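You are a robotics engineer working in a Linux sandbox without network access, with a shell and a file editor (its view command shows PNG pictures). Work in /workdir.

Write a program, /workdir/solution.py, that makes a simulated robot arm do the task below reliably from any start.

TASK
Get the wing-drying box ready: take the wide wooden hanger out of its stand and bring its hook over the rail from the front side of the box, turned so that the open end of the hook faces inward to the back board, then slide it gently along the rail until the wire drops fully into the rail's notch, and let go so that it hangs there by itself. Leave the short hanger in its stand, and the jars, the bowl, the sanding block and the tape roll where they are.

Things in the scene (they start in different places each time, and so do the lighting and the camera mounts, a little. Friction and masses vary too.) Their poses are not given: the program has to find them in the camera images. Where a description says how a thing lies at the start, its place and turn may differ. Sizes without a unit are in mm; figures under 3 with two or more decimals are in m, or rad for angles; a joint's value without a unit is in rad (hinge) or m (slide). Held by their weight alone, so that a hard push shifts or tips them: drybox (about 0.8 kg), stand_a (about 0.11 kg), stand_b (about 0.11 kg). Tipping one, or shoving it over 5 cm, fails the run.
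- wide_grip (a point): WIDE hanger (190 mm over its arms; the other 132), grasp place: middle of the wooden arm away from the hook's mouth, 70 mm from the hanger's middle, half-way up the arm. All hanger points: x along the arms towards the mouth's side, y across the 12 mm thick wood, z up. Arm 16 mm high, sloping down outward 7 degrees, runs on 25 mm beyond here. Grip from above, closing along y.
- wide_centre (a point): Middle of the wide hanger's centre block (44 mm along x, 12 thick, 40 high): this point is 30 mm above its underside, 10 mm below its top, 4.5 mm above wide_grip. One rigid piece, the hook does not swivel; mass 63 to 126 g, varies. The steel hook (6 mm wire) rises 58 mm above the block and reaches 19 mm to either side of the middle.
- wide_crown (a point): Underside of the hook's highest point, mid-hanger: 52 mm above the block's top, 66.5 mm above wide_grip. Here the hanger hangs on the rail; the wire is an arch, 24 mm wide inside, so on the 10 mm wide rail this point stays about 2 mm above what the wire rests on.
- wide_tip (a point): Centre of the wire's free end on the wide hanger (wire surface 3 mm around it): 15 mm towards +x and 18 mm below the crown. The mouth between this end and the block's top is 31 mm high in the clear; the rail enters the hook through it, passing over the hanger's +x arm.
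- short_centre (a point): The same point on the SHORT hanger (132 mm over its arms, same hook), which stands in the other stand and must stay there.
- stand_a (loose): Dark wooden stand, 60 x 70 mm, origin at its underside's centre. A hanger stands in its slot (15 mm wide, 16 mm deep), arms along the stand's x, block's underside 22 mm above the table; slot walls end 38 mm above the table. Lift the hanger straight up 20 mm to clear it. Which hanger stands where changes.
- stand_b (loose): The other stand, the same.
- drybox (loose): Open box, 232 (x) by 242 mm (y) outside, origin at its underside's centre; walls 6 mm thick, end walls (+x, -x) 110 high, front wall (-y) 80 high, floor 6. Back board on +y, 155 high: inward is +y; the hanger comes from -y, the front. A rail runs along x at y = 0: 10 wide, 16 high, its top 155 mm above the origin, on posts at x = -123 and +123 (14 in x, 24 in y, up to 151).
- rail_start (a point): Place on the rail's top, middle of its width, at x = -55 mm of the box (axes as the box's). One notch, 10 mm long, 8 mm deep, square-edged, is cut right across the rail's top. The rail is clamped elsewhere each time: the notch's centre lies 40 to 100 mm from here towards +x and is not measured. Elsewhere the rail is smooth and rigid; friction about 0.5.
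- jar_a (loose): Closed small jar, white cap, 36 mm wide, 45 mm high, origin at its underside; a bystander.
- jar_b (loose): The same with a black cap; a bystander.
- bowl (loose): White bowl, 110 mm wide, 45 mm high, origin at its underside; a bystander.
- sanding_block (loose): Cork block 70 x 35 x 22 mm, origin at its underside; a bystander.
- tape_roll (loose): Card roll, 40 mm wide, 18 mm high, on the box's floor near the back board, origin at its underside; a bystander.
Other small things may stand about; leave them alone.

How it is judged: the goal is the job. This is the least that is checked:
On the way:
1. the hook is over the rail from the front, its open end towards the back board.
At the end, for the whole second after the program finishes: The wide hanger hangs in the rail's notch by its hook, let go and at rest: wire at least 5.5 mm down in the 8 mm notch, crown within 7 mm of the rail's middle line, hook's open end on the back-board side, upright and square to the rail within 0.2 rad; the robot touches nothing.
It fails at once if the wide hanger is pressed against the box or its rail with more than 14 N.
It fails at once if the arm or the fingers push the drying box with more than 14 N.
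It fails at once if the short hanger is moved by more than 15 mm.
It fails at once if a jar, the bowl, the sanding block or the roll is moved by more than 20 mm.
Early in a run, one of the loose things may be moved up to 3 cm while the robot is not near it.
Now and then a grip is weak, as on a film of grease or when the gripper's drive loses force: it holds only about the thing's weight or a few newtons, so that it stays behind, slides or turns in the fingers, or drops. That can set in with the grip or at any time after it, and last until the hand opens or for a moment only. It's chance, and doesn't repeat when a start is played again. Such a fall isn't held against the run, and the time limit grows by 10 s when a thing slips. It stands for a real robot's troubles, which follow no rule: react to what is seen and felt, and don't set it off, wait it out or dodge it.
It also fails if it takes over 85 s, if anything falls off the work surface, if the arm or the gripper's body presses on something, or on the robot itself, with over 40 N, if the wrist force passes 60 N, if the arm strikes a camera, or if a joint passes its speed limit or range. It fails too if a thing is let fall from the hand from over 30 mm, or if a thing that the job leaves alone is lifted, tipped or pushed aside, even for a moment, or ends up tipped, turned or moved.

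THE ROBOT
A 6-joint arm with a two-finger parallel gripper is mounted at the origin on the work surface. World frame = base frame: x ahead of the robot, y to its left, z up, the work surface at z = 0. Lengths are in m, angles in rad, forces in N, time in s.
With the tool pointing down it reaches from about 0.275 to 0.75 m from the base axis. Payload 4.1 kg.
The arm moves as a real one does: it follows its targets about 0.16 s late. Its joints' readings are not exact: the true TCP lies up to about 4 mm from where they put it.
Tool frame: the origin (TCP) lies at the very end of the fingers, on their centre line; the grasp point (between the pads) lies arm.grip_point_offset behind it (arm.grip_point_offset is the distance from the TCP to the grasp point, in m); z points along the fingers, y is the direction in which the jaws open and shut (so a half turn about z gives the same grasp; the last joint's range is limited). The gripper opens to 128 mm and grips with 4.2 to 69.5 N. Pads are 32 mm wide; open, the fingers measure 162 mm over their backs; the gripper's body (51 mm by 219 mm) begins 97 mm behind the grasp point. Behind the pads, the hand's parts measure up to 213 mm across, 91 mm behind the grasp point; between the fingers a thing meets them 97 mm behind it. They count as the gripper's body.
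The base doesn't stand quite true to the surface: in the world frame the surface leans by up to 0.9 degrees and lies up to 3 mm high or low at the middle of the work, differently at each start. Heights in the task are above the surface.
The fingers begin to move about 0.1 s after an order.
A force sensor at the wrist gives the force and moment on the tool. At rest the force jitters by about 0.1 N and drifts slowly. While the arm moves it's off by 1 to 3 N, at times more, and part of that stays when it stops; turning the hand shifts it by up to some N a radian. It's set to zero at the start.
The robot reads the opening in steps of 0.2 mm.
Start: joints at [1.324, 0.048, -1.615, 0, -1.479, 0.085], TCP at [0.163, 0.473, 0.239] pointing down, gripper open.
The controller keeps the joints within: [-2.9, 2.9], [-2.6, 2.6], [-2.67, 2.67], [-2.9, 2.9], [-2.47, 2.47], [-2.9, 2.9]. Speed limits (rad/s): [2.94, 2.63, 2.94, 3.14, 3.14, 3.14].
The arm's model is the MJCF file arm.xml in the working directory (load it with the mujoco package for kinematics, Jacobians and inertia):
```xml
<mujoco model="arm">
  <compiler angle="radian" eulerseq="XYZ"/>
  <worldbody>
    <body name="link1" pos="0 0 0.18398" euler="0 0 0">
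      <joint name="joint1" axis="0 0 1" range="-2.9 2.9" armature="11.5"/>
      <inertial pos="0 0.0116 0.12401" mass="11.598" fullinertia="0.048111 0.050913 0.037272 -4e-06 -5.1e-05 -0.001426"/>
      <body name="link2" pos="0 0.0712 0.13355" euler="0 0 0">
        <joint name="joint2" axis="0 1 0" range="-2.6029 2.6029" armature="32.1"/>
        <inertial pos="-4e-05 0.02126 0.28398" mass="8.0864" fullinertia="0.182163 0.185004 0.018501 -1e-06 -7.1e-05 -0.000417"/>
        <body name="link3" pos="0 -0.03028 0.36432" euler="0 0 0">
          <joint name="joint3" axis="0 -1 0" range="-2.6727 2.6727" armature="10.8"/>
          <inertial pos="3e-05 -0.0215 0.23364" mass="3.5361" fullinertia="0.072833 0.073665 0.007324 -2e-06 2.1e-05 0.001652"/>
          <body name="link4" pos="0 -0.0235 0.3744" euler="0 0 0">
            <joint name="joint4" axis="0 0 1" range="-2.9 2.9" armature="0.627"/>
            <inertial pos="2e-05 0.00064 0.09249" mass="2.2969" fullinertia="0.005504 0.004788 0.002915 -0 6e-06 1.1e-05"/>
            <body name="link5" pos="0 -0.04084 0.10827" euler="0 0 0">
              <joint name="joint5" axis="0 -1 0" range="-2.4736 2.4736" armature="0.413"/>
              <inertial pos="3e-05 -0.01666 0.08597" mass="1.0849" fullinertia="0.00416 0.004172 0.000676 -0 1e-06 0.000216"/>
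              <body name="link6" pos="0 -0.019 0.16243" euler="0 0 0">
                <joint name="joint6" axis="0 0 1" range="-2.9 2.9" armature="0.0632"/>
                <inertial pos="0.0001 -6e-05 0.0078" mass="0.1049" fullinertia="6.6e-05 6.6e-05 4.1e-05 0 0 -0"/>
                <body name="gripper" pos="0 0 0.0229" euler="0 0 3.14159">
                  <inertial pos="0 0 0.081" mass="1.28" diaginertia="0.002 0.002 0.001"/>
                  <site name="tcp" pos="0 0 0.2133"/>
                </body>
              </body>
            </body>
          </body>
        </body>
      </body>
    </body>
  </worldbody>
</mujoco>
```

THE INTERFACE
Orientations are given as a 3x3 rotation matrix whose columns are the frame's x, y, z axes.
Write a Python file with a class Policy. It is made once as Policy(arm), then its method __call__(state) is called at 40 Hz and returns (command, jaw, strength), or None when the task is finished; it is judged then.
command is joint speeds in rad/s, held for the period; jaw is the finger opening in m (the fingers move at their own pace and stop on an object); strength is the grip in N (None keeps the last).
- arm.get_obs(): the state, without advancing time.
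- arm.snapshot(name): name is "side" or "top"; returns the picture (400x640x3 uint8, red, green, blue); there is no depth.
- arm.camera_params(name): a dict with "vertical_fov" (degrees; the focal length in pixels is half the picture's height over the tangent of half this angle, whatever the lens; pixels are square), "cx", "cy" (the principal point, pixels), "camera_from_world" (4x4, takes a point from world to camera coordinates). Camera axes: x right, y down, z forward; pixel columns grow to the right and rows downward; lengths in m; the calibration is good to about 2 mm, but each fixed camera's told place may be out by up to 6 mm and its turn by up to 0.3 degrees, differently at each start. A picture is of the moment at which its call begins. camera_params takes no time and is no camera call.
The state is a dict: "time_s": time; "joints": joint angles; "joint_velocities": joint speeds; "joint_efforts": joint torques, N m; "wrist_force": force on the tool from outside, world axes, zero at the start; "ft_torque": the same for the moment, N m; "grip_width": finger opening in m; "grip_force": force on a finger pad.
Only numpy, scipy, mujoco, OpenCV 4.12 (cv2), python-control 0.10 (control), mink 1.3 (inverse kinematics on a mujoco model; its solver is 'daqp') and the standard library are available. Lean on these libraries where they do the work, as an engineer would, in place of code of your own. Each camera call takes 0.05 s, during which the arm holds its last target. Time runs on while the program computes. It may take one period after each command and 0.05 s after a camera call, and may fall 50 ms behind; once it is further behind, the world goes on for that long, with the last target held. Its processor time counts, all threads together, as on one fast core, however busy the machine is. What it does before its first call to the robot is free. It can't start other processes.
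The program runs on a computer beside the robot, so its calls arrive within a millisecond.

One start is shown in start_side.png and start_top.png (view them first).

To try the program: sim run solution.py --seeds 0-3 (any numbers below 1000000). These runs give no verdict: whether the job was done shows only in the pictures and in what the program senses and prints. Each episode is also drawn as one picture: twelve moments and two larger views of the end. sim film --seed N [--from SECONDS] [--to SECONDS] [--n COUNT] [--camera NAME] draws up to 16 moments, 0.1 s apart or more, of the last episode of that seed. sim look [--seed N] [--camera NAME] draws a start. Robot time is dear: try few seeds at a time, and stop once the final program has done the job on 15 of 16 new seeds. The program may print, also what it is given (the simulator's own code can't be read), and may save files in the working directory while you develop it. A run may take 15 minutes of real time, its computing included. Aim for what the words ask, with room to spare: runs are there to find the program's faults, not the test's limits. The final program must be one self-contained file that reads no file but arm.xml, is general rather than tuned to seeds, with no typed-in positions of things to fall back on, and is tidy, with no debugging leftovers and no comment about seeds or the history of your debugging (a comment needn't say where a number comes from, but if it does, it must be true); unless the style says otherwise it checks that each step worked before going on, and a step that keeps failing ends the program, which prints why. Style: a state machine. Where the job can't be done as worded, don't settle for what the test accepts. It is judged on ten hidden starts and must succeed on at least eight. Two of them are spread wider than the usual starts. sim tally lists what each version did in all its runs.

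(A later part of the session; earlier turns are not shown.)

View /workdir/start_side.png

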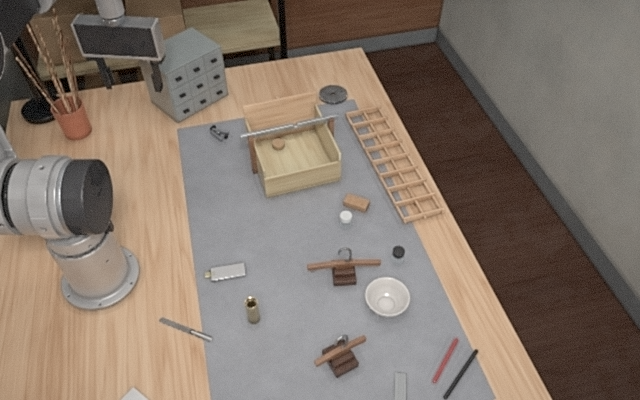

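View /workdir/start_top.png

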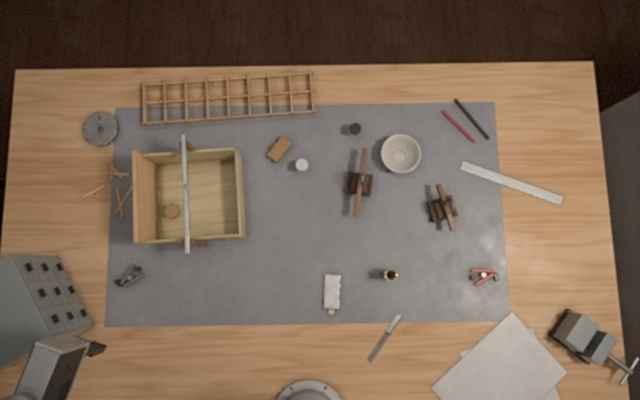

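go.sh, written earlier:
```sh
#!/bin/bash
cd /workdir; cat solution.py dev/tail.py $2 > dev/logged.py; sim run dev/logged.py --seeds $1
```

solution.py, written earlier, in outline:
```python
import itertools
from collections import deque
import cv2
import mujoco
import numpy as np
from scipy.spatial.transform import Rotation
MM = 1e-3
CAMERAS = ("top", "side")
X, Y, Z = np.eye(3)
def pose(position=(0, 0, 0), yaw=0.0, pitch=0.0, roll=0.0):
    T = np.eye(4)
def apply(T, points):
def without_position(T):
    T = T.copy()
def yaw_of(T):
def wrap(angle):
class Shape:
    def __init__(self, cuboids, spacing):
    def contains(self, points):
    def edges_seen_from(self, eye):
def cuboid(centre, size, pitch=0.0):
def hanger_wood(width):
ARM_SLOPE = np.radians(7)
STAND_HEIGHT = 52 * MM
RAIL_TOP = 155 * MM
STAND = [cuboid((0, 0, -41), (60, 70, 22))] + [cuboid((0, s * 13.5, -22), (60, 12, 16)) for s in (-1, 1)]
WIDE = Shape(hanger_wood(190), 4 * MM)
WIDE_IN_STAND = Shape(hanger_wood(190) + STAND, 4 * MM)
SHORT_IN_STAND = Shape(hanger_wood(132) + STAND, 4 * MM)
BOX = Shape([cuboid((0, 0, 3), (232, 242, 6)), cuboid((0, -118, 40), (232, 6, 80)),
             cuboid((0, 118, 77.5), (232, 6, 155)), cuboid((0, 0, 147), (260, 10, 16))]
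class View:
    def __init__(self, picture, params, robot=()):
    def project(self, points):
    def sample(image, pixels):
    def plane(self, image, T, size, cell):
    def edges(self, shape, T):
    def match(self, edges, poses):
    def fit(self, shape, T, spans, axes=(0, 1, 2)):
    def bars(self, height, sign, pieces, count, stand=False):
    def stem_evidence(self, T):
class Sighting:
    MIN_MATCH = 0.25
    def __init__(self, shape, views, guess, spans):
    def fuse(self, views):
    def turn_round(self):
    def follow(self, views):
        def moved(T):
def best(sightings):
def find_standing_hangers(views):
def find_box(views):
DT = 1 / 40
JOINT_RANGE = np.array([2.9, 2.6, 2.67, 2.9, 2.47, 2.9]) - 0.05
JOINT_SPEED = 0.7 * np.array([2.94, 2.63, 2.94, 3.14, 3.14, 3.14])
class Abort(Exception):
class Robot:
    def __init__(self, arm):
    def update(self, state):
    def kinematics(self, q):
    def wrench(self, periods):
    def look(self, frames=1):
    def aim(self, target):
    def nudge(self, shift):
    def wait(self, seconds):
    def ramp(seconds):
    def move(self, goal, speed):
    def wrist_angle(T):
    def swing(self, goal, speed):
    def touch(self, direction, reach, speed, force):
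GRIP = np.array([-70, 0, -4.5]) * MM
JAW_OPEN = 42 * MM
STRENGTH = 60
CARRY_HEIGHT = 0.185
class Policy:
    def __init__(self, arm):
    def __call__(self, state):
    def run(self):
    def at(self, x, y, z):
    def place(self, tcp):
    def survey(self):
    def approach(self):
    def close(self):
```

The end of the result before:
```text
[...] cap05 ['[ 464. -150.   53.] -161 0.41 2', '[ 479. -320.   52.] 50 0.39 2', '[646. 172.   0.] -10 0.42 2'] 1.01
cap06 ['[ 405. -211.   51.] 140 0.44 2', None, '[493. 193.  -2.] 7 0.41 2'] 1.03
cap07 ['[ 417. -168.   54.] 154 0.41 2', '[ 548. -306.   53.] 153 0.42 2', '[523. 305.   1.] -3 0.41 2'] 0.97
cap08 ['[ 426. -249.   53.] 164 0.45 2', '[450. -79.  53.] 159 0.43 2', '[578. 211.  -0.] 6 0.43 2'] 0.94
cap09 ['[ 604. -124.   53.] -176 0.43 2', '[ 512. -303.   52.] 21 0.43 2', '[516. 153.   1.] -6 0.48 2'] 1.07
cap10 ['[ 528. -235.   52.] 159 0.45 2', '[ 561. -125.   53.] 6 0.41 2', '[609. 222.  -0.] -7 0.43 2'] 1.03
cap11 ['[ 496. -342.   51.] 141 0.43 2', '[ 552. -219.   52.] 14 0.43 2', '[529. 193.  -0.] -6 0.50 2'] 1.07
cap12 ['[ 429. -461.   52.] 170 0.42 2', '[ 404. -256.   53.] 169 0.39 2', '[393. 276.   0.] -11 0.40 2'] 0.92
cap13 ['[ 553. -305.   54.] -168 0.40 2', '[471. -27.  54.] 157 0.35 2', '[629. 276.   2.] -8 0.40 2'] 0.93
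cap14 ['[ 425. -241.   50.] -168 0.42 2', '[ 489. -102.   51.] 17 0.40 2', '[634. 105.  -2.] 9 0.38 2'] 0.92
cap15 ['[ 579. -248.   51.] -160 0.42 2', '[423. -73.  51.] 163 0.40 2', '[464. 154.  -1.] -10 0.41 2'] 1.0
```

```bash
cd /workdir; dev/go.sh 3; cat > dev/pl.py <<'E'
import pickle,numpy as np,matplotlib.pyplot as plt,cv2,sys
L,ims=pickle.load(open(f'data/run_{sys.argv[1]}.pkl','rb'));A={k:np.array([l[k] for l in L]) for k in L[0]};t=A['time_s']
t0,t1=(float(sys.argv[2]),float(sys.argv[3])) if len(sys.argv)>2 else (0,999)
m=(t>=t0)&(t<=t1);F=A['frame'][m][-1];R=F[:3,:3]
f,a=plt.subplots(6,figsize=(17,14),sharex=True)
P=(A['tcp'][:,:3,3]-F[:3,3])@R*1e3;Q=(A['target'][:,:3,3]-F[:3,3])@R*1e3
a[0].plot(t[m],P[m,:2]);a[0].plot(t[m],Q[m,:2],':');a[1].plot(t[m],P[m,2]);a[1].plot(t[m],Q[m,2],':')
a[2].plot(t[m],(A['wrist_force']@R)[m]);a[3].plot(t[m],(A['ft_torque']@R)[m]);a[4].plot(t[m],A['grip_width'][m].clip(0,.02)*1e3);a[5].plot(t[m],A['grip_force'][m])
for i in np.where(A['step'][1:]!=A['step'][:-1])[0]:
    if m[i]:
        for x in a:x.axvline(t[i],c='k',lw=.5)
        a[5].text(t[i],20,A['step'][i+1],rotation=90)
for x in a:x.grid()
plt.tight_layout();plt.savefig('dev/p.png',dpi=90)
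E
```

```text
seed 3: ran (35.42 s, 1.17 s of it while the program computed)
  peaks (forces smoothed over 0.04 s; joint_speed as a share of its limit): {'wrist_N': 17.07, 'joint_speed': 0.6}
  printed:
    [0.0 survey]
    [ 0.44258304 -0.23395423  0.0516748 ] -2.6039563050383165 [ 0.55573335  0.23838387 -0.00142091] -0.08732606043275472
    [0.0 approach]
    follow True [ 0.4425285  -0.23416836  0.0516748 ] -2.605587776971419
    [6.0 close]
    [7.3 lift]
    load [-0.162 -0.282 -1.139  0.019 -0.052  0.007]
    load [-0.134 -0.088 -1.032  0.032 -0.06   0.006]
    follow True [ 0.55556392  0.23824202 -0.00142091] -0.08732606043275472
    [10.0 carry]
    load [-0.507 -0.262 -1.262 -0.059 -0.     0.004]
    [13.4 touch_wall]
    dz 12.775476479001654
    [15.0 touch_rail]
    dy 2.9190823101180285
    [18.4 thread]
    [21.7 lower]
    on rail [-39.40050628   0.31189404 100.92834692]
    [23.0 slide]
    notch -8.859641226055993 8.248967833424373
    [29.8 release]
    [33.9 end]
    log 698
seed 3 drawn, picture: /workdir/pics/film_18_3.png
1 run
```

```bash
cd /workdir; python dev/pl.py 698 13 31
```

View /workdir/dev/p.png

View /workdir/pics/film_18_3.png

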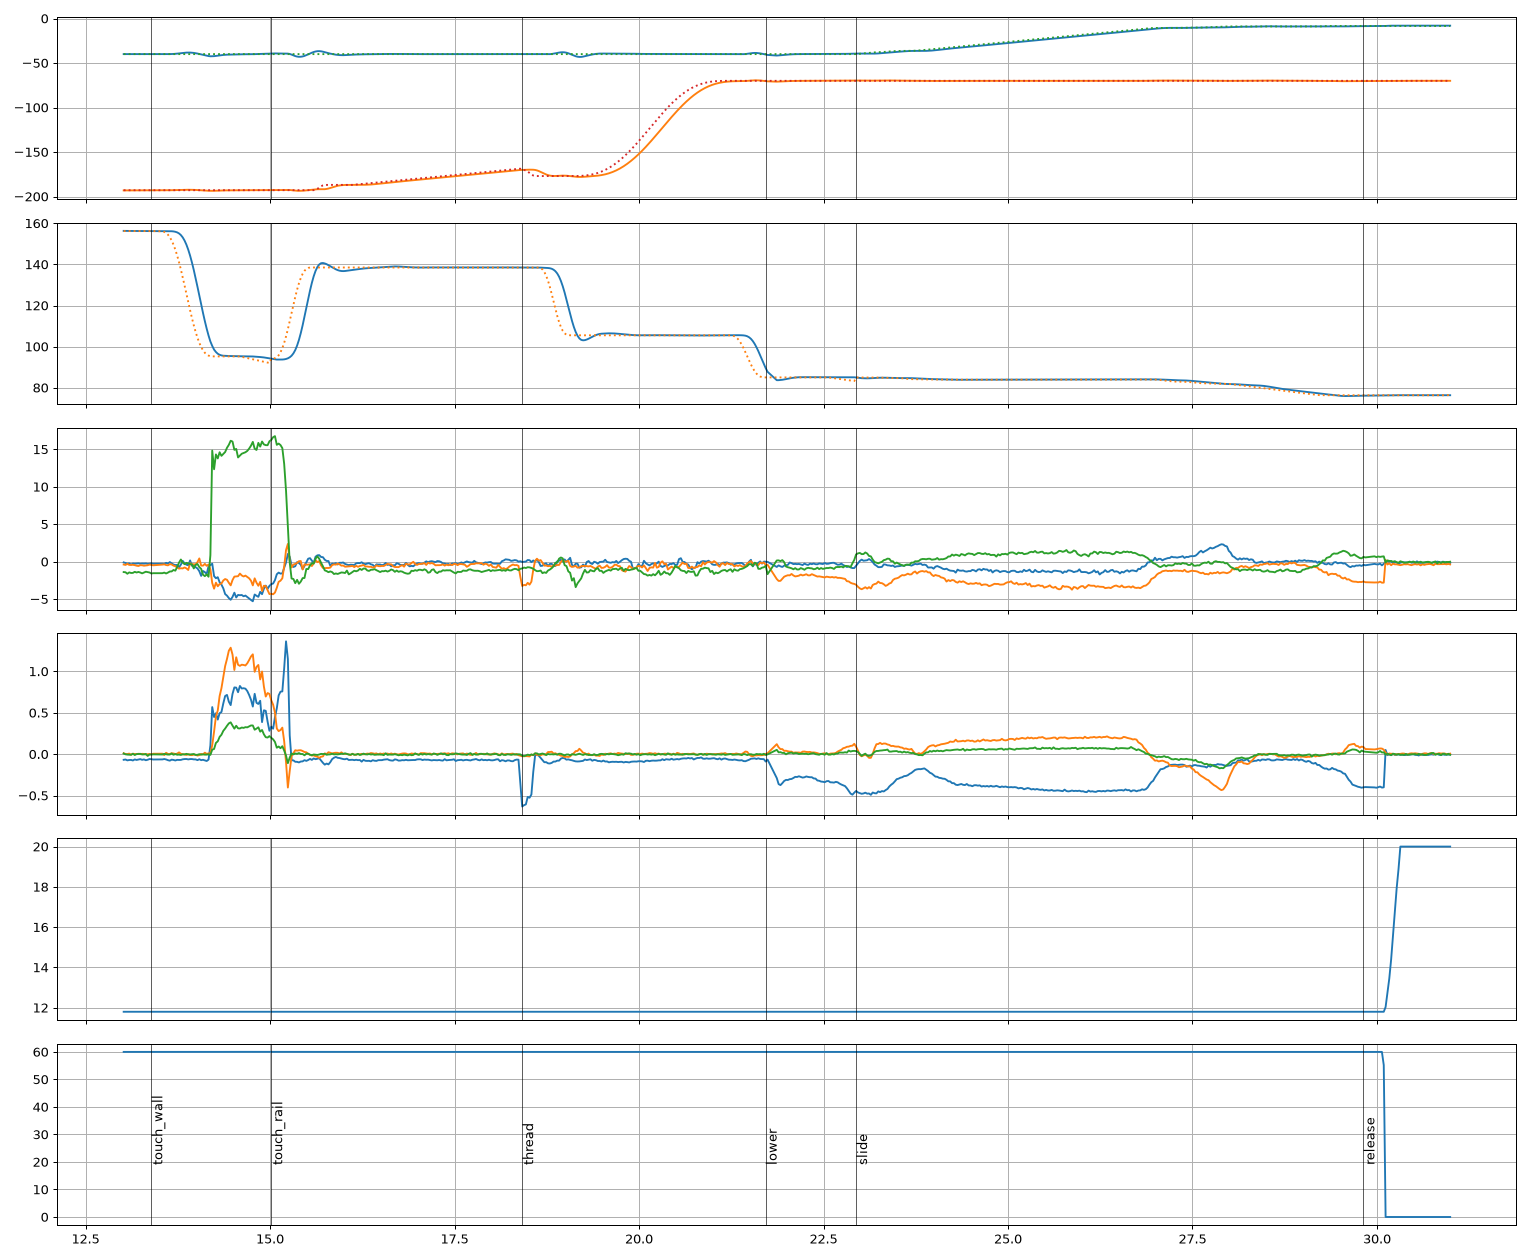

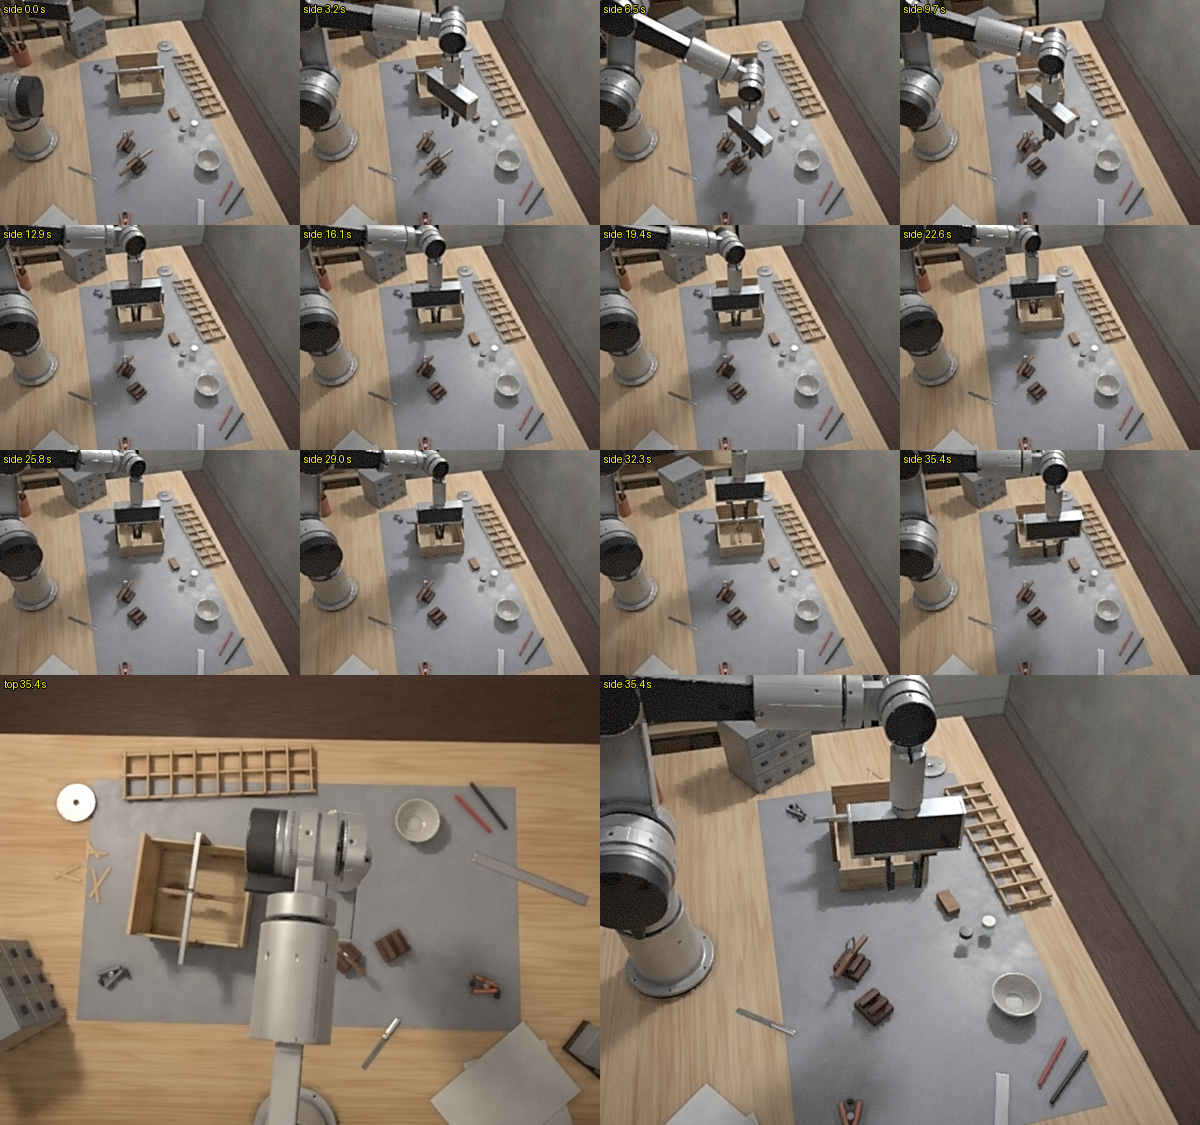

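```bash
cd /workdir; cat > dev/ov.py <<'E'
import sys,pickle
sys.path.insert(0,'.')
from solution import *
L,ims=pickle.load(open(f'data/run_{sys.argv[1]}.pkl','rb'));O=[]
for i in ims:
    if i['n']!='side' or i['step'] not in sys.argv[2].split(','):continue
    v=View(i['im'],i['p']);T=i['tcp']@np.linalg.inv(i['grasp']);z=4;size=110
    c=np.round(v.project(T[:3,3]))
    o=cv2.resize(cv2.getRectSubPix(i['im'],(size,size),tuple(c-.5)),None,fx=z,fy=z,interpolation=cv2.INTER_CUBIC)
    (p,_,w),_=v.edges(WIDE,T)
    for q in np.vstack([v.project(apply(T,p)),v.project(apply(i['tcp'],[(a*.016,b*(i['st']['grip_width']/2),0) for a in(-1,0,1) for b in(-1,1)]))]):
        cv2.circle(o,tuple(np.round((q-c+size/2+.5)*z-.5).astype(int).tolist()),1,(0,255,0),-1)
    cv2.putText(o,f"{i['step']} {i['st']['time_s']:.1f}",(5,20),0,.6,(255,255,0));O.append(o)
while len(O)%4:O.append(O[0]*0)
cv2.imwrite('dev/o.png',np.vstack([np.hstack(O[i:i+4]) for i in range(0,len(O),4)])[...,::-1])
E
python dev/ov.py 698 close,lift,carry,thread,release; python dev/pl.py 698 4 14
```

View /workdir/dev/o.png

View /workdir/dev/p.png

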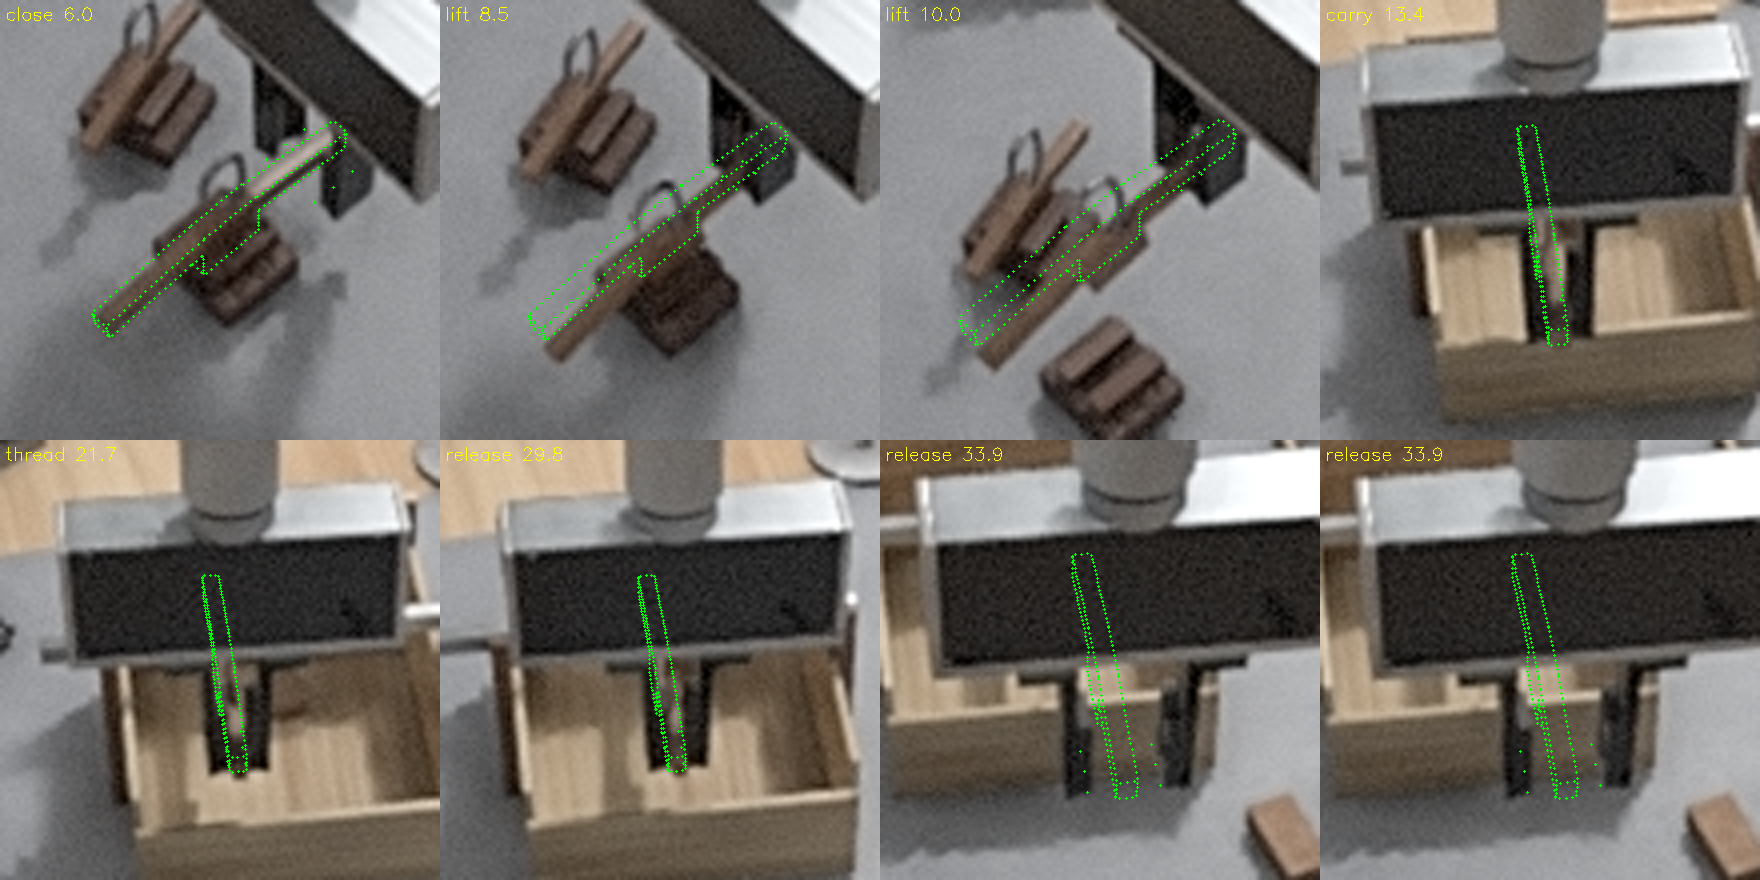

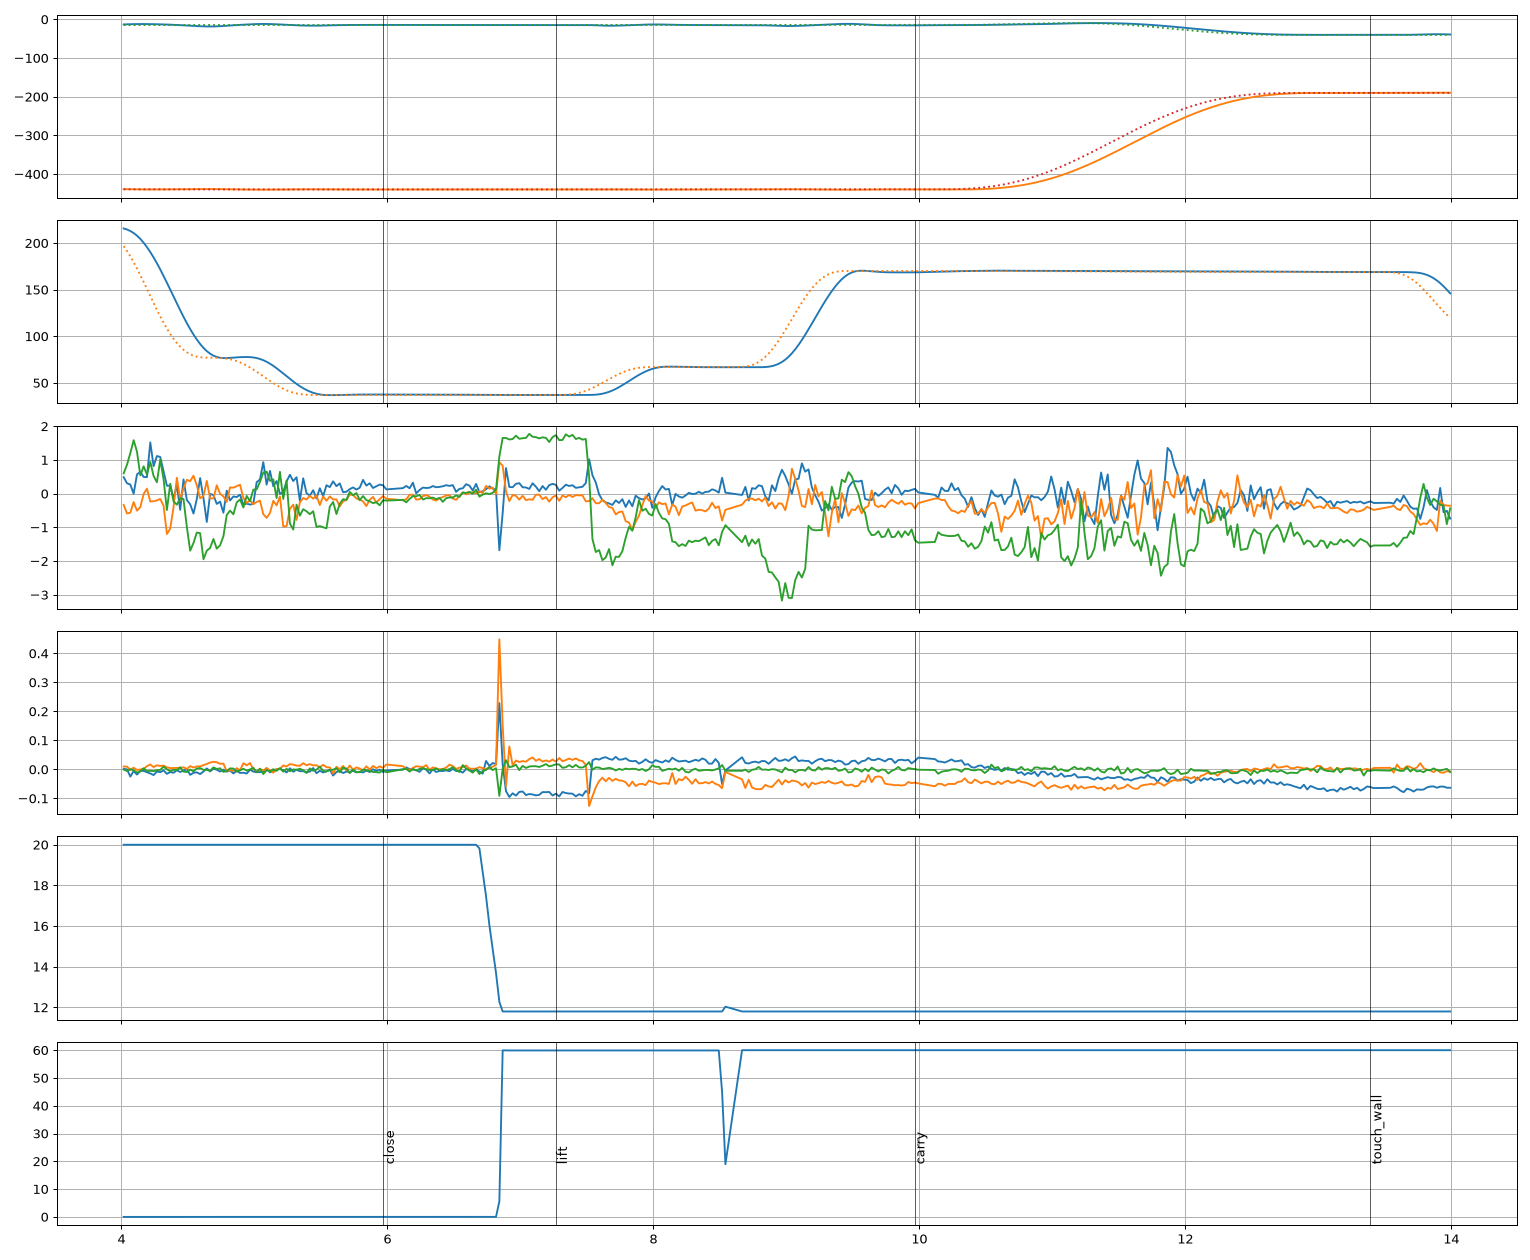

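```bash
cd /workdir; cat > dev/t5.py <<'E'
import sys,pickle,time
sys.path.insert(0,'.')
from solution import *
np.set_printoptions(precision=3,suppress=True,linewidth=200)
d=pickle.load(open('data/cap06.pkl','rb'))
V={n:View(np.mean(d[n][:3],0),d[n+'_p']) for n in CAMERAS}
for g in V['top'].bars(.057,1,(42,54),6,True):
    g[2,3]=.052
    s=Sighting(SHORT_IN_STAND,V,g,(.035,.005,.09));s2=Sighting(SHORT_IN_STAND,V,g,(.035,.02,.3))
    print(g[:2,3],yaw_of(g),s.pose[:2,3],s.match,s2.pose[:2,3],yaw_of(s2.pose),s2.match)
L,ims=pickle.load(open('data/run_698.pkl','rb'))
for i in ims:
    if i['n']!='side' or i['step'] not in('close','lift'):continue
    v=View(i['im'],i['p']);T=i['tcp']@np.linalg.inv(i['grasp']);t=time.process_time()
    R=[v.fit(WIDE,T@pose(GRIP,pitch=p)@pose(-GRIP),(.02,.02,.09),(0,2,1)) for p in np.radians(np.arange(-10,111,10))]
    F,m,sh=max(R,key=lambda r:r[1]);D=np.linalg.inv(T)@F
    print(i['st']['time_s'],m,sh,np.degrees(np.arctan2(-D[2,0],D[0,0])),apply(D,GRIP)-GRIP,np.array([r[1] for r in R]),time.process_time()-t)
for l in L:
    if 8.4<l['time_s']<8.8:print(round(l['time_s'],3),l['grip_force'],l['grip_width'],l['ft_torque'],l['wrist_force'])
E
OMP_NUM_THREADS=1 python dev/t5.py
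```

```text
[ 0.407 -0.208] 2.443460952792061 [ 0.405 -0.211] 0.41985559367764125 [ 0.405 -0.211] 2.446874945311621 0.41985559367764125
[ 0.505 -0.297] 2.3736477827122884 [ 0.513 -0.32 ] 0.2404949636493272 [ 0.507 -0.329] 2.770808912487835 0.3571279683855384
[0.559 0.096] 0.13962634015954636 [0.538 0.093] 0.21144451363894298 [0.529 0.079] 0.11231440000306182 0.21150363796573943
[ 0.449 -0.179] 0.20943951023931953 [ 0.41  -0.192] 0.11737677843836586 [ 0.413 -0.201] -0.18772161953622668 0.17386777003304735
[ 0.112 -0.7  ] 1.8849555921538759 [ 0.117 -0.72 ] 0.10522952514652903 [ 0.118 -0.727] 1.5390043501717383 0.11941448996745248
[0.406 0.252] 0.9773843811168246 [0.396 0.235] 0.11851686053758616 [0.402 0.231] 1.3608895408141284 0.15489210237839302
5.9917 0.3886438540389116 1.0 6.260941753567882 [ 0.007 -0.     0.016] [0.366 0.387 0.389 0.302 0.288 0.271 0.238 0.248 0.239 0.226 0.213 0.233 0.231] 0.144970555
8.5417 0.3558406212270002 1.0 10.654335193125616 [-0.002  0.    -0.012] [0.249 0.343 0.356 0.352 0.313 0.245 0.221 0.223 0.223 0.242 0.238 0.183 0.213] 0.14359517499999996
9.9917 0.38134502205130844 1.0 10.654335193125616 [-0.005 -0.    -0.01 ] [0.263 0.366 0.381 0.376 0.327 0.281 0.252 0.244 0.24  0.191 0.178 0.161 0.216] 0.14273021500000005
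8.417 59.90732431411743 0.0118 [ 0.016 -0.05  -0.002] [ 0.022 -0.445 -1.527]
8.442 59.90602970123291 0.0118 [ 0.017 -0.043 -0.003] [ 0.107 -0.278 -1.401]
8.467 59.90600645542145 0.0118 [ 0.031 -0.053 -0.   ] [ 0.058 -0.434 -1.345]
8.492 59.90689516067505 0.0118 [ 0.018 -0.056  0.004] [-0.002 -0.376 -1.532]
8.517 44.94561553001404 0.0118 [-0.057 -0.06   0.015] [ 0.402 -0.835 -1.134]
8.542 18.965042531490326 0.012036 [-0.004 -0.008 -0.004] [-0.01  -0.479 -0.933]
8.667 60.00149130821228 0.0118 [ 0.039 -0.038 -0.005] [-0.065 -0.322 -1.439]
8.692 60.001110434532166 0.0118 [ 0.017 -0.066 -0.   ] [ 0.184 -0.222 -1.245]
8.717 59.99879479408264 0.0118 [ 0.017 -0.037 -0.009] [-0.213 -0.131 -1.55 ]
8.742 60.00028073787689 0.0118 [ 0.02  -0.064 -0.001] [ 0.152 -0.157 -1.357]
8.767 60.00034689903259 0.0118 [ 0.021 -0.069  0.001] [ 0.129 -0.207 -1.485]
8.792 59.99880015850067 0.0118 [ 0.017 -0.07   0.009] [ 0.236 -0.167 -1.343]
```

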